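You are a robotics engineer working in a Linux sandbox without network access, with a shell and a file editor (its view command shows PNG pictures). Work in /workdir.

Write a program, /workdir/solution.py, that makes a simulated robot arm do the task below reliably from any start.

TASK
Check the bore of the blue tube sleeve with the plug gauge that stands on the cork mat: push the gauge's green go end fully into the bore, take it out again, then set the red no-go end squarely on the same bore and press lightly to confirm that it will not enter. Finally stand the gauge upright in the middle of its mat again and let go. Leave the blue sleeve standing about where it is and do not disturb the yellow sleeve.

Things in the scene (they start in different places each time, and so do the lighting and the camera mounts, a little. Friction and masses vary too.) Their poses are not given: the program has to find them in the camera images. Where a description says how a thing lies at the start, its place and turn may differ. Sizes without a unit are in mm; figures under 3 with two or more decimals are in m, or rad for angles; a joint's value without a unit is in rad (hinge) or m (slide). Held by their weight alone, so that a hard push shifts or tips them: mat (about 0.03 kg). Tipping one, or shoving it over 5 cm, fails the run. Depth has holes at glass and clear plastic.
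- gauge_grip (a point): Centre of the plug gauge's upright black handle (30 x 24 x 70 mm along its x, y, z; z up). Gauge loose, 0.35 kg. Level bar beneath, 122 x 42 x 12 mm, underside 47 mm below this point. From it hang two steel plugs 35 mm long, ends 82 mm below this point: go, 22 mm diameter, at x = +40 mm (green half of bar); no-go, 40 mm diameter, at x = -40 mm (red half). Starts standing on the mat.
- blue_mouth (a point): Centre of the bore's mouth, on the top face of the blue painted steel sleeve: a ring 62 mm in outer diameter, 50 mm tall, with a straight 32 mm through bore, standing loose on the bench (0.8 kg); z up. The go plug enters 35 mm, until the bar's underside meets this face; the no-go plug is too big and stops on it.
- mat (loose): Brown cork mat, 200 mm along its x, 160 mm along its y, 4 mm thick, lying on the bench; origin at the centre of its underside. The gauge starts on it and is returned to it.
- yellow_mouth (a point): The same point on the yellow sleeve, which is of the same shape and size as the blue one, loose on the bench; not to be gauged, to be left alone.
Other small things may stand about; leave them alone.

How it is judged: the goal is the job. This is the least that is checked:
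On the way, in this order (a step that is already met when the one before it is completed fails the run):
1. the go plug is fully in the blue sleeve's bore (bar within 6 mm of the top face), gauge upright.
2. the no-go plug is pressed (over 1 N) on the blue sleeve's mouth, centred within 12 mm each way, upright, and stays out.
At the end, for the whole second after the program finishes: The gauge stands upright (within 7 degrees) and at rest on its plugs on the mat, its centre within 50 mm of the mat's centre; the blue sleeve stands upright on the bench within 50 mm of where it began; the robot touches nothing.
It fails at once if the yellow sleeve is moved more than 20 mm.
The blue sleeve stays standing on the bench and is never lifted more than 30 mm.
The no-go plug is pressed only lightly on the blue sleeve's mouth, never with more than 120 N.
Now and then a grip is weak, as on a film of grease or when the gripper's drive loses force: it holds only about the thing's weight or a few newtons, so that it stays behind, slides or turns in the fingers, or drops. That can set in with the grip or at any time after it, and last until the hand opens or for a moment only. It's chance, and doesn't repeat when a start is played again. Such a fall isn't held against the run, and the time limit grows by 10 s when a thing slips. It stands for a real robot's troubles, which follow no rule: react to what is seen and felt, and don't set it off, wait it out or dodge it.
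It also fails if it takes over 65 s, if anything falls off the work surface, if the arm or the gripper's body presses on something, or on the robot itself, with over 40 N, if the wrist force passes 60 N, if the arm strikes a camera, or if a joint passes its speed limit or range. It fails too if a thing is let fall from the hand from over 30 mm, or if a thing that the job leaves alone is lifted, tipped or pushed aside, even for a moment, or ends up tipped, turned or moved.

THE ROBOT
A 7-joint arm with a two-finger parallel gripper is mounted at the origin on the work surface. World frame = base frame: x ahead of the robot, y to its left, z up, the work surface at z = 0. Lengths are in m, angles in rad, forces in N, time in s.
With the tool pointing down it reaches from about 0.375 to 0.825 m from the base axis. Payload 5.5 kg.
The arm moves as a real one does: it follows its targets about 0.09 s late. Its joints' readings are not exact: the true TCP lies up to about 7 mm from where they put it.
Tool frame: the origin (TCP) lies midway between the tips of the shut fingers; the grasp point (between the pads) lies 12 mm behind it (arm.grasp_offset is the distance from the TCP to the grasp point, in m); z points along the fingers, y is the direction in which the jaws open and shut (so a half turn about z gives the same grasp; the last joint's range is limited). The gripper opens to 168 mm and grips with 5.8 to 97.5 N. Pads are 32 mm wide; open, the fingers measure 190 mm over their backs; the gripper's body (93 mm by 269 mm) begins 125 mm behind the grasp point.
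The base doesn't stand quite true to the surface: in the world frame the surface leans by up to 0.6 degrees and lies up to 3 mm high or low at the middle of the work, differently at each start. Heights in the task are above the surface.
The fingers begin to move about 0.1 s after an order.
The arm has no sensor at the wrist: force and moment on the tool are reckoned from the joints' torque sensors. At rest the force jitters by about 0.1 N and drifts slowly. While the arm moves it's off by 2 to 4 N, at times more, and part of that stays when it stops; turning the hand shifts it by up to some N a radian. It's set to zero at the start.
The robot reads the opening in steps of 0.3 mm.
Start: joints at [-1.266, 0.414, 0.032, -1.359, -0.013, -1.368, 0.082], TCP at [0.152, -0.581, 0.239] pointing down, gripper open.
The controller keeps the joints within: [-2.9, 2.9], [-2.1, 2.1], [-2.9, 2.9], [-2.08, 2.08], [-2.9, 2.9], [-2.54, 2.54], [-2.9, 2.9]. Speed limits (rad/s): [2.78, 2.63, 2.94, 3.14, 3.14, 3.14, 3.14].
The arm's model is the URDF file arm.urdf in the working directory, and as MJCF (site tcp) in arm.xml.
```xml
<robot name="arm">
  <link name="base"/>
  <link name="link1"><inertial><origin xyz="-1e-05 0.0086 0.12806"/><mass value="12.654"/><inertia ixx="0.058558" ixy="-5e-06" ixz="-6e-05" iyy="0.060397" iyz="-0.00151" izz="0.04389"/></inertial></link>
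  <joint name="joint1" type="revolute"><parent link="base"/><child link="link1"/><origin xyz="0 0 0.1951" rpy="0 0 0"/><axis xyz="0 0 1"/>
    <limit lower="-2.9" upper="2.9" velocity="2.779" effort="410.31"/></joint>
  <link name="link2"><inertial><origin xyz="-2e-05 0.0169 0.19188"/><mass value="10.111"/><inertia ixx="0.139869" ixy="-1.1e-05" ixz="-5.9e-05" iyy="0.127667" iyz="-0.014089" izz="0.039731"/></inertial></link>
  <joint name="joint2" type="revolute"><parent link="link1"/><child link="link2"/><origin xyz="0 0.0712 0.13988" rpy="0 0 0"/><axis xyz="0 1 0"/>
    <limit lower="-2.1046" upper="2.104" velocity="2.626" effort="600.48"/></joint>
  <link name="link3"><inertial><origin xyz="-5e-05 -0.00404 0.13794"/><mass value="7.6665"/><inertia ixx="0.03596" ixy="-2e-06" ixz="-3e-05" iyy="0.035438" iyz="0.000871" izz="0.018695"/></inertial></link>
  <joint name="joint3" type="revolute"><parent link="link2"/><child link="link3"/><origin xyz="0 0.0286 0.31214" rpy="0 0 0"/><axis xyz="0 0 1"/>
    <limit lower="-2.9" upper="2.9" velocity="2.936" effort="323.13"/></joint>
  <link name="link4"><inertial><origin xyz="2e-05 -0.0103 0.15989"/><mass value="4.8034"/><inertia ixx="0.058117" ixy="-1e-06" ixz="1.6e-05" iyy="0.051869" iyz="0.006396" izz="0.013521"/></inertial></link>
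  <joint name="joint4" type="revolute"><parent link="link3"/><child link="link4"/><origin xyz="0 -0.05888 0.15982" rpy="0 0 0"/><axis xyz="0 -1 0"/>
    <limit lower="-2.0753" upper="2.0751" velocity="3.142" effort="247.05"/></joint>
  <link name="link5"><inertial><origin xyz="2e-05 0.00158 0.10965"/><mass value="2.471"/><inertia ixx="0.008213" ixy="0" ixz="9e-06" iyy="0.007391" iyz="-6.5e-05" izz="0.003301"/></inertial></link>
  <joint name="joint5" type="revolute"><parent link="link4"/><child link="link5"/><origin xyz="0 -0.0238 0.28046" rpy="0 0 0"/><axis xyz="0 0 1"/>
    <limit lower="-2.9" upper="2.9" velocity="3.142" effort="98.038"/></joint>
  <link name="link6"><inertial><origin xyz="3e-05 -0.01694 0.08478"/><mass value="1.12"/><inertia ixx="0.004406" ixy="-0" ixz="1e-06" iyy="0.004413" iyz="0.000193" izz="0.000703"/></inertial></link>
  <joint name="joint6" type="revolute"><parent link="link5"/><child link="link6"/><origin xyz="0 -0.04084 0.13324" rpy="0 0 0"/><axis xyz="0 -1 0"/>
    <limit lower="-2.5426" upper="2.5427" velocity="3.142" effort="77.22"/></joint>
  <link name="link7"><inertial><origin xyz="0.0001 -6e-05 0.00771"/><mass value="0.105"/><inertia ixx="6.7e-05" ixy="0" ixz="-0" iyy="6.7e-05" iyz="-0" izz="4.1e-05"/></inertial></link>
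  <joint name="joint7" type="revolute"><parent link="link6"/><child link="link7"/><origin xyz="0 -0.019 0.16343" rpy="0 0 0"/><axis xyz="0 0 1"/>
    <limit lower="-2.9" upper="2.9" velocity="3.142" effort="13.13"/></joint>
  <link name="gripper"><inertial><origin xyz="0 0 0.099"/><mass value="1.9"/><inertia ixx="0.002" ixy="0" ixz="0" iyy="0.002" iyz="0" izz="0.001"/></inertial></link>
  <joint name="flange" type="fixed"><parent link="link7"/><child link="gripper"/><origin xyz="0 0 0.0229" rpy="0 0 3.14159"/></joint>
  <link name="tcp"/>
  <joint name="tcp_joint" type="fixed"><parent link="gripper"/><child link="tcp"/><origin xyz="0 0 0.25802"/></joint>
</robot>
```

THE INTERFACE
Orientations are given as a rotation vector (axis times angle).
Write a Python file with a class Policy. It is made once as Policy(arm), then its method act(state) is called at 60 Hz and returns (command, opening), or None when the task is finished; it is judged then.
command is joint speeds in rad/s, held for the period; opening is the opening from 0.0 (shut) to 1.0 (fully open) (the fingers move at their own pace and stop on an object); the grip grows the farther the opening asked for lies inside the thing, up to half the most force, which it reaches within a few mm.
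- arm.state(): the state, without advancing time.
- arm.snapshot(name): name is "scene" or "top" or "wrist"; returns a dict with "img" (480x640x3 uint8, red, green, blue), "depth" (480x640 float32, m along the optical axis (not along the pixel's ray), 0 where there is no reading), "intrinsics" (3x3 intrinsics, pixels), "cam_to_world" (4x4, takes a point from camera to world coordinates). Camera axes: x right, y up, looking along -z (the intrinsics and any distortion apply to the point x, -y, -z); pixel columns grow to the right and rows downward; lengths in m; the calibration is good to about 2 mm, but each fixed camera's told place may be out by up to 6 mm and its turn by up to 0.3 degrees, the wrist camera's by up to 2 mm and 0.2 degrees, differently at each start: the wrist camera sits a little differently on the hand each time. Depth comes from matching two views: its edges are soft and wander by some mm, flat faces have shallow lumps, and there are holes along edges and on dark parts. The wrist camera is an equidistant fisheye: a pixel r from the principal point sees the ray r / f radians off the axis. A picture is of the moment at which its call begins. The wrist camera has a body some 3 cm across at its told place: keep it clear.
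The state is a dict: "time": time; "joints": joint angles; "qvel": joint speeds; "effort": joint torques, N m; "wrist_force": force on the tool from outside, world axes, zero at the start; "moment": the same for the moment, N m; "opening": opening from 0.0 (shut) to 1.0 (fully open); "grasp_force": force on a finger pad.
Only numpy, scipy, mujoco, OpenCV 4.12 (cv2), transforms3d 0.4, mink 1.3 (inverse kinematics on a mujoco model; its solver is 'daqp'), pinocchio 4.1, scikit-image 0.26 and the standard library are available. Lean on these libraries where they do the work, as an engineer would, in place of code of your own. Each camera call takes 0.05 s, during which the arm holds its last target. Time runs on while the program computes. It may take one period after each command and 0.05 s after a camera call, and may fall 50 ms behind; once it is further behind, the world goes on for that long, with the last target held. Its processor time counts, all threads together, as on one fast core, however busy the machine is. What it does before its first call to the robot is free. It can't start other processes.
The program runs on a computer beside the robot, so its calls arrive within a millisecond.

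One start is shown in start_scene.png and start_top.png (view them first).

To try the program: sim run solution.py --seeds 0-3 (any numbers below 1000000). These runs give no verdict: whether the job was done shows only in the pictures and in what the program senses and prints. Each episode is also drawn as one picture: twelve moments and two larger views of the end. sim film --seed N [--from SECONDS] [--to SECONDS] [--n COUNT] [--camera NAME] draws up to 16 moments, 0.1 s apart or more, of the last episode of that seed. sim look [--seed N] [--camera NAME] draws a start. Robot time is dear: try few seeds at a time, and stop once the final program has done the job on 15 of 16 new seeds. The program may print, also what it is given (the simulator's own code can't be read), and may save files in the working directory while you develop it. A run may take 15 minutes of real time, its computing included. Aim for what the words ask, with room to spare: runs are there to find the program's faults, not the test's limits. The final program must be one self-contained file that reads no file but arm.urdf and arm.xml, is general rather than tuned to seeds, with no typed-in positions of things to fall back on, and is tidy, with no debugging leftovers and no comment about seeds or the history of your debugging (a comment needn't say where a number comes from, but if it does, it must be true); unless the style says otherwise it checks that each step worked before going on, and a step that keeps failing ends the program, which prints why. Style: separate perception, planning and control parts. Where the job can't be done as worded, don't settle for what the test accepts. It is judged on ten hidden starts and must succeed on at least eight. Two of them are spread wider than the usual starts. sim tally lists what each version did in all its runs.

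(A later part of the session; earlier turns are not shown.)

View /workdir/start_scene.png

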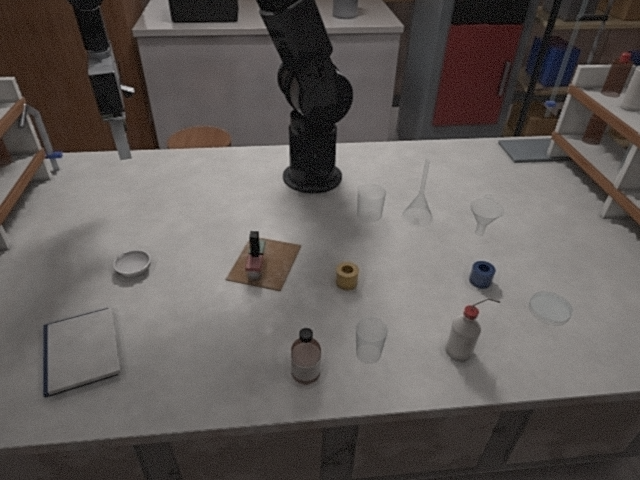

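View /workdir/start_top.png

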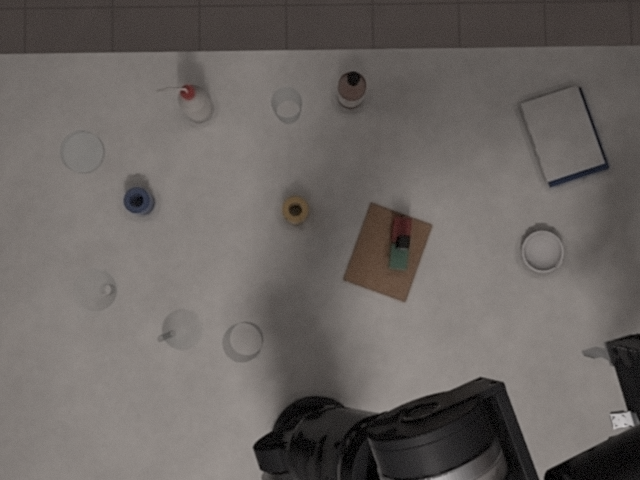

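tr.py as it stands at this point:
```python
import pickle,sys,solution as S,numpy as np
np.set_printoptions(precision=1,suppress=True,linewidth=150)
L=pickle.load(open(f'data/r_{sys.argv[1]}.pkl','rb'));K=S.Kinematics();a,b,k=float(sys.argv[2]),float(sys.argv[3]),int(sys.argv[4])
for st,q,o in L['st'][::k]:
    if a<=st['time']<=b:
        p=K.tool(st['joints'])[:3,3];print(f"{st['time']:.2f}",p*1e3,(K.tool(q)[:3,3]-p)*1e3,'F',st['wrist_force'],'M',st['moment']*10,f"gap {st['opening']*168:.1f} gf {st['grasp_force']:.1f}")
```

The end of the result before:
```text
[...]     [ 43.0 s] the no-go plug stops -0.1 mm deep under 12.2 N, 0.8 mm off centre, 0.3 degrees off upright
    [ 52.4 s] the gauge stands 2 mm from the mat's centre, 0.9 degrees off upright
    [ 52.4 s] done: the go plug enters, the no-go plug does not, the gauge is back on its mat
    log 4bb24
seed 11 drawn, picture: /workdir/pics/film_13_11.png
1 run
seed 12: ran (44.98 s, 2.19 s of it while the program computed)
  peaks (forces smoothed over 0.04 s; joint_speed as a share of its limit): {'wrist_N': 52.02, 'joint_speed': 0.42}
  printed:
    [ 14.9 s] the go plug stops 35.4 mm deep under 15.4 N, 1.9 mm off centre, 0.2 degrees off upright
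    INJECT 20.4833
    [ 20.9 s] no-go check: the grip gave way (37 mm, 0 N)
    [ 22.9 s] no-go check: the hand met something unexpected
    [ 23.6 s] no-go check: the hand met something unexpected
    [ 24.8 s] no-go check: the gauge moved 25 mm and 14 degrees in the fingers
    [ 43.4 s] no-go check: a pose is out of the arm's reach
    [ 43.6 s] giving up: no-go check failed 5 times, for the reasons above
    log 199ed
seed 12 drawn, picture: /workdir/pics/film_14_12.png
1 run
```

```bash
cd /workdir; python3 show.py 199ed 7 8 9 10 11 12 13 14 15 16 17 18 19 20 21 22; python3 tr.py 199ed 20.3 26 6; sim film --seed 12 --from 20.4 --to 44 --n 16 --camera scene
```

View /workdir/pics/m.png

View /workdir/pics/film_13_11.png

```text
7 14.9 hold [ -0.7   0.4 -18.5] rot [-0.4 -0.1 -0.2] world [485.7 151.7 101.6] tilt 0.2 mouth [455.4 181.7  54.4] h 49.9 gf 48.7 gap 29.8
8 16.7 hold [ -0.6  -1.6 -18.5] rot [-0.2 -0.   0. ] world [484.2 153.1 152.2] tilt 0.1 gf 48.7 gap 29.8
9 18.4 hold [ -0.5  -0.3 -18.5] rot [-0.2 -0.1 -0.3] world [418.7  99.7 153.7] tilt 0.0 mouth [454.4 179.9  55. ] h 49.9 gf 48.7 gap 29.8
10 19.9 hold [ -0.6   0.1 -18.5] rot [-0.2 -0.1 -0.1] world [415.  178.9 147.3] tilt 0.0 gf 48.7 gap 29.8
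11 21.1 hold [ -0.5 -17.   -8.9] rot [-0.1 11.2  0.1] world [398.3 178.4 130.1] tilt 11.3 mouth [452.9 181.8  54.7] h 49.9 gf 0.2 gap 69.9
12 21.6 hold [-0.3 -1.4 -7.7] rot [-0.1 11.2  0.4] world [413.7 179.1 128.8] tilt 11.3 mouth [451.8 182.7  54.6] h 49.8 gf 0.2 gap 41.7
13 24.8 hold [-0.5  1.7  6. ] rot [ 0.6 13.8  0.2] world [416.7 178.9 127.3] tilt 14.0 gf 0.2 gap 39.9
14 25.1 hold [-0.5  1.1  6.2] rot [ 0.5 13.8  0.2] world [416.1 178.8 127.2] tilt 14.0 gf 0.2 gap 39.9
15 27.7 hold [ 37.  -16.2 130.6] rot [86.7 14.9 14.9] world [394.8 292.6  26.7] tilt 87.8 gf 0.0 gap 39.9
16 29.0 hold [ 37.  -16.8 198. ] rot [86.8 14.7 14.8] world [395.1 292.9  26.9] tilt 87.9 mouth [452.9 182.7  54.4] h 49.6 gf 0.0 gap 69.9
17 32.6 hold [ 4.2 -4.6 -4.9] rot [61.4 -0.8 -1. ] world [390.9 292.6  24.3] tilt 87.7 gf 48.5 gap 29.8
18 34.4 hold [ 4.2 -4.8 -4.9] rot [61.2 -1.  -0.5] world [390.5 292.2 149.1] tilt 87.6 gf 48.5 gap 29.8
19 39.6 hold [ 4.   1.6 -4.9] rot [61.3 -1.1 -0.8] world [ 434.5 -259.   155.7] tilt 0.1 mouth [456.  167.8  49.4] h 47.7 gf 48.5 gap 29.8
20 42.9 hold [ 4.1  2.  -4.9] rot [61.4 -1.1  0.1] world [ 434.8 -258.3   90.4] tilt 0.4 gf 48.4 gap 29.8
20.38 [417.6 182.  125.4] [-2.9 -2.7 -3.2] F [ 2.5  1.8 -2.4] M [-1.6  5.6 -3.6] gap 29.8 gf 48.7
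20.48 [416.5 180.4 123.1] [-1.8 -1.1 -1.7] F [ 2.   1.2 -3.1] M [-2.8  5.3 -3.6] gap 29.8 gf 48.7
20.58 [415.9 179.6 122.1] [-1.2 -0.3 -1.1] F [ 1.9  2.2 -3.2] M [-5.1  4.8 -5.5] gap 29.8 gf 48.7
20.68 [416.  179.5 121.8] [-1.3 -0.2 -1.1] F [ 1.9  2.4 -0.4] M [-5.3  3.9 -5.3] gap 43.4 gf 0.2
20.78 [415.8 179.5 121.6] [-1.1 -0.2 -0.8] F [ 1.7  2.2 -0.7] M [-5.1  5.  -5.5] gap 63.4 gf 0.2
20.88 [415.5 179.4 121.4] [-0.8 -0.1 -0.7] F [ 1.5  2.  -0.8] M [-4.6  3.9 -4.9] gap 69.2 gf 0.2
20.98 [415.3 179.5 121.3] [-0.6 -0.2 -0.6] F [ 1.5  2.  -0.6] M [-4.6  4.1 -4.7] gap 69.9 gf 0.2
21.08 [415.2 179.4 121.3] [-0.5 -0.1 -0.5] F [ 1.5  1.9 -0.9] M [-4.6  3.8 -4.5] gap 69.9 gf 0.2
21.32 [415.1 179.4 121.2] [-0.4 -0.1 -0.4] F [ 1.6  1.9 -0.9] M [-4.5  4.3 -4.7] gap 69.9 gf 0.2
21.43 [415.1 179.4 121.2] [-0.4 -0.1 -0.4] F [0.3 1.9 0.5] M [-4.6  6.9 -4.7] gap 67.4 gf 0.5
21.52 [415.1 179.4 121.2] [-0.4 -0.1 -0.4] F [-0.2  2.2  1. ] M [-3.2  8.5 -4.8] gap 49.7 gf 0.8
21.76 [415.1 179.4 121.2] [-0.4 -0.1 -0.4] F [ 1.   1.8 -0.1] M [-4.1  5.9 -4.4] gap 40.1 gf 0.5
21.86 [415.1 179.4 121.2] [-0.4 -0.1 -1.3] F [ 1.   1.8 -0. ] M [-4.2  6.1 -4.4] gap 40.1 gf 0.5
21.96 [415.3 179.6 120.4] [-0.6 -0.3 -3.5] F [0.7 2.1 1.1] M [-4.3  7.8 -4.9] gap 39.9 gf 0.7
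22.06 [415.3 179.6 117.6] [-0.6 -0.3 -4.6] F [0.5 2.1 0.5] M [-4.2  6.2 -4.4] gap 39.9 gf 0.6
22.16 [414.7 179.3 114.2] [-0.  -0.  -0.2] F [-12.1   3.4  52.8] M [-1.7 26.3 -4.8] gap 40.4 gf 36.4
22.26 [414.5 179.3 113.9] [ 0.1 -0.   2.4] F [-12.1   3.   48.8] M [-2.3 24.8 -4.5] gap 40.6 gf 34.0
22.36 [414.7 179.4 114.3] [-0.1 -0.1  2. ] F [-9.   2.5 34.5] M [-4.6 20.2 -4.8] gap 40.6 gf 27.5
22.46 [414.6 179.3 114.3] [-0.  -0.1  1.9] F [-7.7  2.9 33.6] M [-3.3 17.4 -4.7] gap 40.6 gf 28.1
22.56 [414.6 179.3 114.3] [ 0.  -0.1  1.9] F [-7.7  2.7 33.6] M [-3.  17.3 -4.6] gap 40.6 gf 28.1
22.66 [414.6 179.3 114.3] [ 0.  -0.1  1.9] F [-7.6  2.8 33.5] M [-3.1 17.2 -4.5] gap 40.6 gf 28.1
22.76 [414.6 179.3 114.3] [ 0.  -0.1  1.9] F [-7.7  2.8 33.4] M [-3.  17.2 -4.5] gap 40.6 gf 28.1
22.86 [414.6 179.3 114.3] [ 0.  -0.1  1.9] F [-7.7  2.9 33.5] M [-3.2 17.3 -4.5] gap 40.6 gf 28.1
22.96 [414.6 179.3 114.3] [ 0.  -0.1  1.9] F [-7.9  2.9 33.5] M [-3.  17.2 -4.7] gap 40.6 gf 28.1
23.06 [414.6 179.3 114.3] [ 0.  -0.1  1.9] F [-7.8  2.8 33.6] M [-3.2 17.1 -4.4] gap 40.6 gf 28.1
23.16 [414.6 179.3 114.3] [ 0.  -0.1  2.2] F [-7.9  2.7 33.6] M [-3.  17.1 -4.5] gap 40.6 gf 28.1
23.26 [414.5 179.3 114.3] [ 0.1 -0.   3.5] F [-5.5  3.4 31.3] M [-0.5 10.7 -4.2] gap 40.6 gf 29.0
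23.36 [414.7 179.3 114.9] [-0.  -0.1  4.5] F [ 1.5  2.5 11.3] M [-1.8 -3.9 -3.4] gap 40.6 gf 21.7
23.46 [414.6 179.3 115.7] [ 0.  -0.   0.7] F [1.6 2.  3.6] M [-2.3 -0.2 -3.5] gap 40.4 gf 15.8
23.56 [414.6 179.3 115.7] [ 0.  -0.   0.2] F [1.8 1.9 3.5] M [-2.4 -0.5 -3.5] gap 40.4 gf 16.0
23.66 [414.6 179.3 115.7] [ 0.  -0.   0.2] F [1.6 2.  3.4] M [-2.6 -0.3 -3.5] gap 40.4 gf 16.1
23.76 [414.6 179.3 115.7] [ 0.  -0.   0.2] F [1.7 2.  3.4] M [-2.5 -0.3 -3.6] gap 40.4 gf 16.1
23.86 [414.6 179.3 115.7] [ 0.  -0.   0.3] F [1.8 2.  3.4] M [-2.5 -0.3 -3.6] gap 40.4 gf 16.1
23.96 [414.6 179.3 115.7] [-0.  -0.1  1. ] F [1.6 1.7 3.5] M [-3.4  0.4 -3.7] gap 40.4 gf 16.0
24.06 [414.8 179.4 116.1] [-0.2 -0.2  2.6] F [ 1.7  1.3 -0.7] M [-5.1  0.8 -4.3] gap 40.4 gf 12.0
24.16 [414.2 179.1 117.3] [0.4 0.2 4.6] F [ 1.8  2.  -3. ] M [-4.3  0.9 -4.5] gap 40.1 gf 1.6
24.26 [413.5 178.7 120.7] [1.1 0.5 5.1] F [ 0.3  1.7 -1. ] M [-4.2  3.3 -3.9] gap 40.1 gf 0.2
24.36 [414.8 179.4 125.5] [-0.1 -0.2  3.8] F [ 1.8  1.5 -0.3] M [-2.5  5.5 -3.8] gap 39.9 gf 0.2
24.46 [415.6 179.1 129.8] [-0.9  0.1  2. ] F [ 1.2 -0.2 -0.1] M [ 0.2  4.3 -0.9] gap 39.9 gf 0.2
24.56 [415.6 179.  132.4] [-0.9  0.2  0.4] F [ 1.4  0.4 -0.1] M [-0.8  5.3 -1.9] gap 39.9 gf 0.2
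24.66 [415.3 179.3 133.3] [-0.7 -0.  -0.4] F [ 1.6  0.8 -0. ] M [-1.5  5.8 -2.6] gap 39.9 gf 0.3
24.76 [415.  179.4 133.4] [-0.4 -0.2 -0.5] F [1.8 0.9 0.1] M [-1.4  6.8 -2.8] gap 39.9 gf 0.3
24.98 [414.9 179.4 133.4] [-0.3 -0.1 -0.5] F [1.7 1.  0.1] M [-1.6  6.6 -3.1] gap 39.9 gf 0.2
25.08 [414.9 179.4 133.4] [-0.3 -0.1 -0.5] F [ 1.7  0.9 -0. ] M [-1.5  6.8 -2.9] gap 39.9 gf 0.2
25.31 [415.2 179.5 133.5] [-0.5 -0.2 -0.5] F [ 1.4  0.7 -0.1] M [-1.2  5.9 -2.4] gap 39.9 gf 0.3
25.41 [415.1 179.4 133.6] [-0.5 -0.2  0.4] F [ 1.6  0.7 -0.5] M [-1.3  5.6 -2.4] gap 39.9 gf 0.3
25.51 [414.7 179.2 134.1] [-0.1  0.1  2.4] F [ 1.7  0.7 -0.6] M [-1.5  6.  -2.8] gap 39.9 gf 0.3
25.61 [414.5 179.1 136.2] [0.2 0.1 4.4] F [ 1.2  1.8 -0.5] M [-3.5  5.6 -4.3] gap 39.9 gf 0.2
25.71 [414.7 179.2 140.6] [-0.  0.  5.] F [0.2 1.7 0.2] M [-3.   4.3 -3.4] gap 39.9 gf 0.2
25.81 [415.  179.4 146.1] [-0.4 -0.1  4.4] F [ 0.   1.9 -0.2] M [-4.   2.7 -3.7] gap 39.9 gf 0.2
25.91 [415.3 179.6 151.4] [-0.7 -0.3  2.9] F [0.3 2.2 0.1] M [-4.5  3.2 -4.2] gap 39.9 gf 0.2
picture: /workdir/pics/part_1_12.png
```

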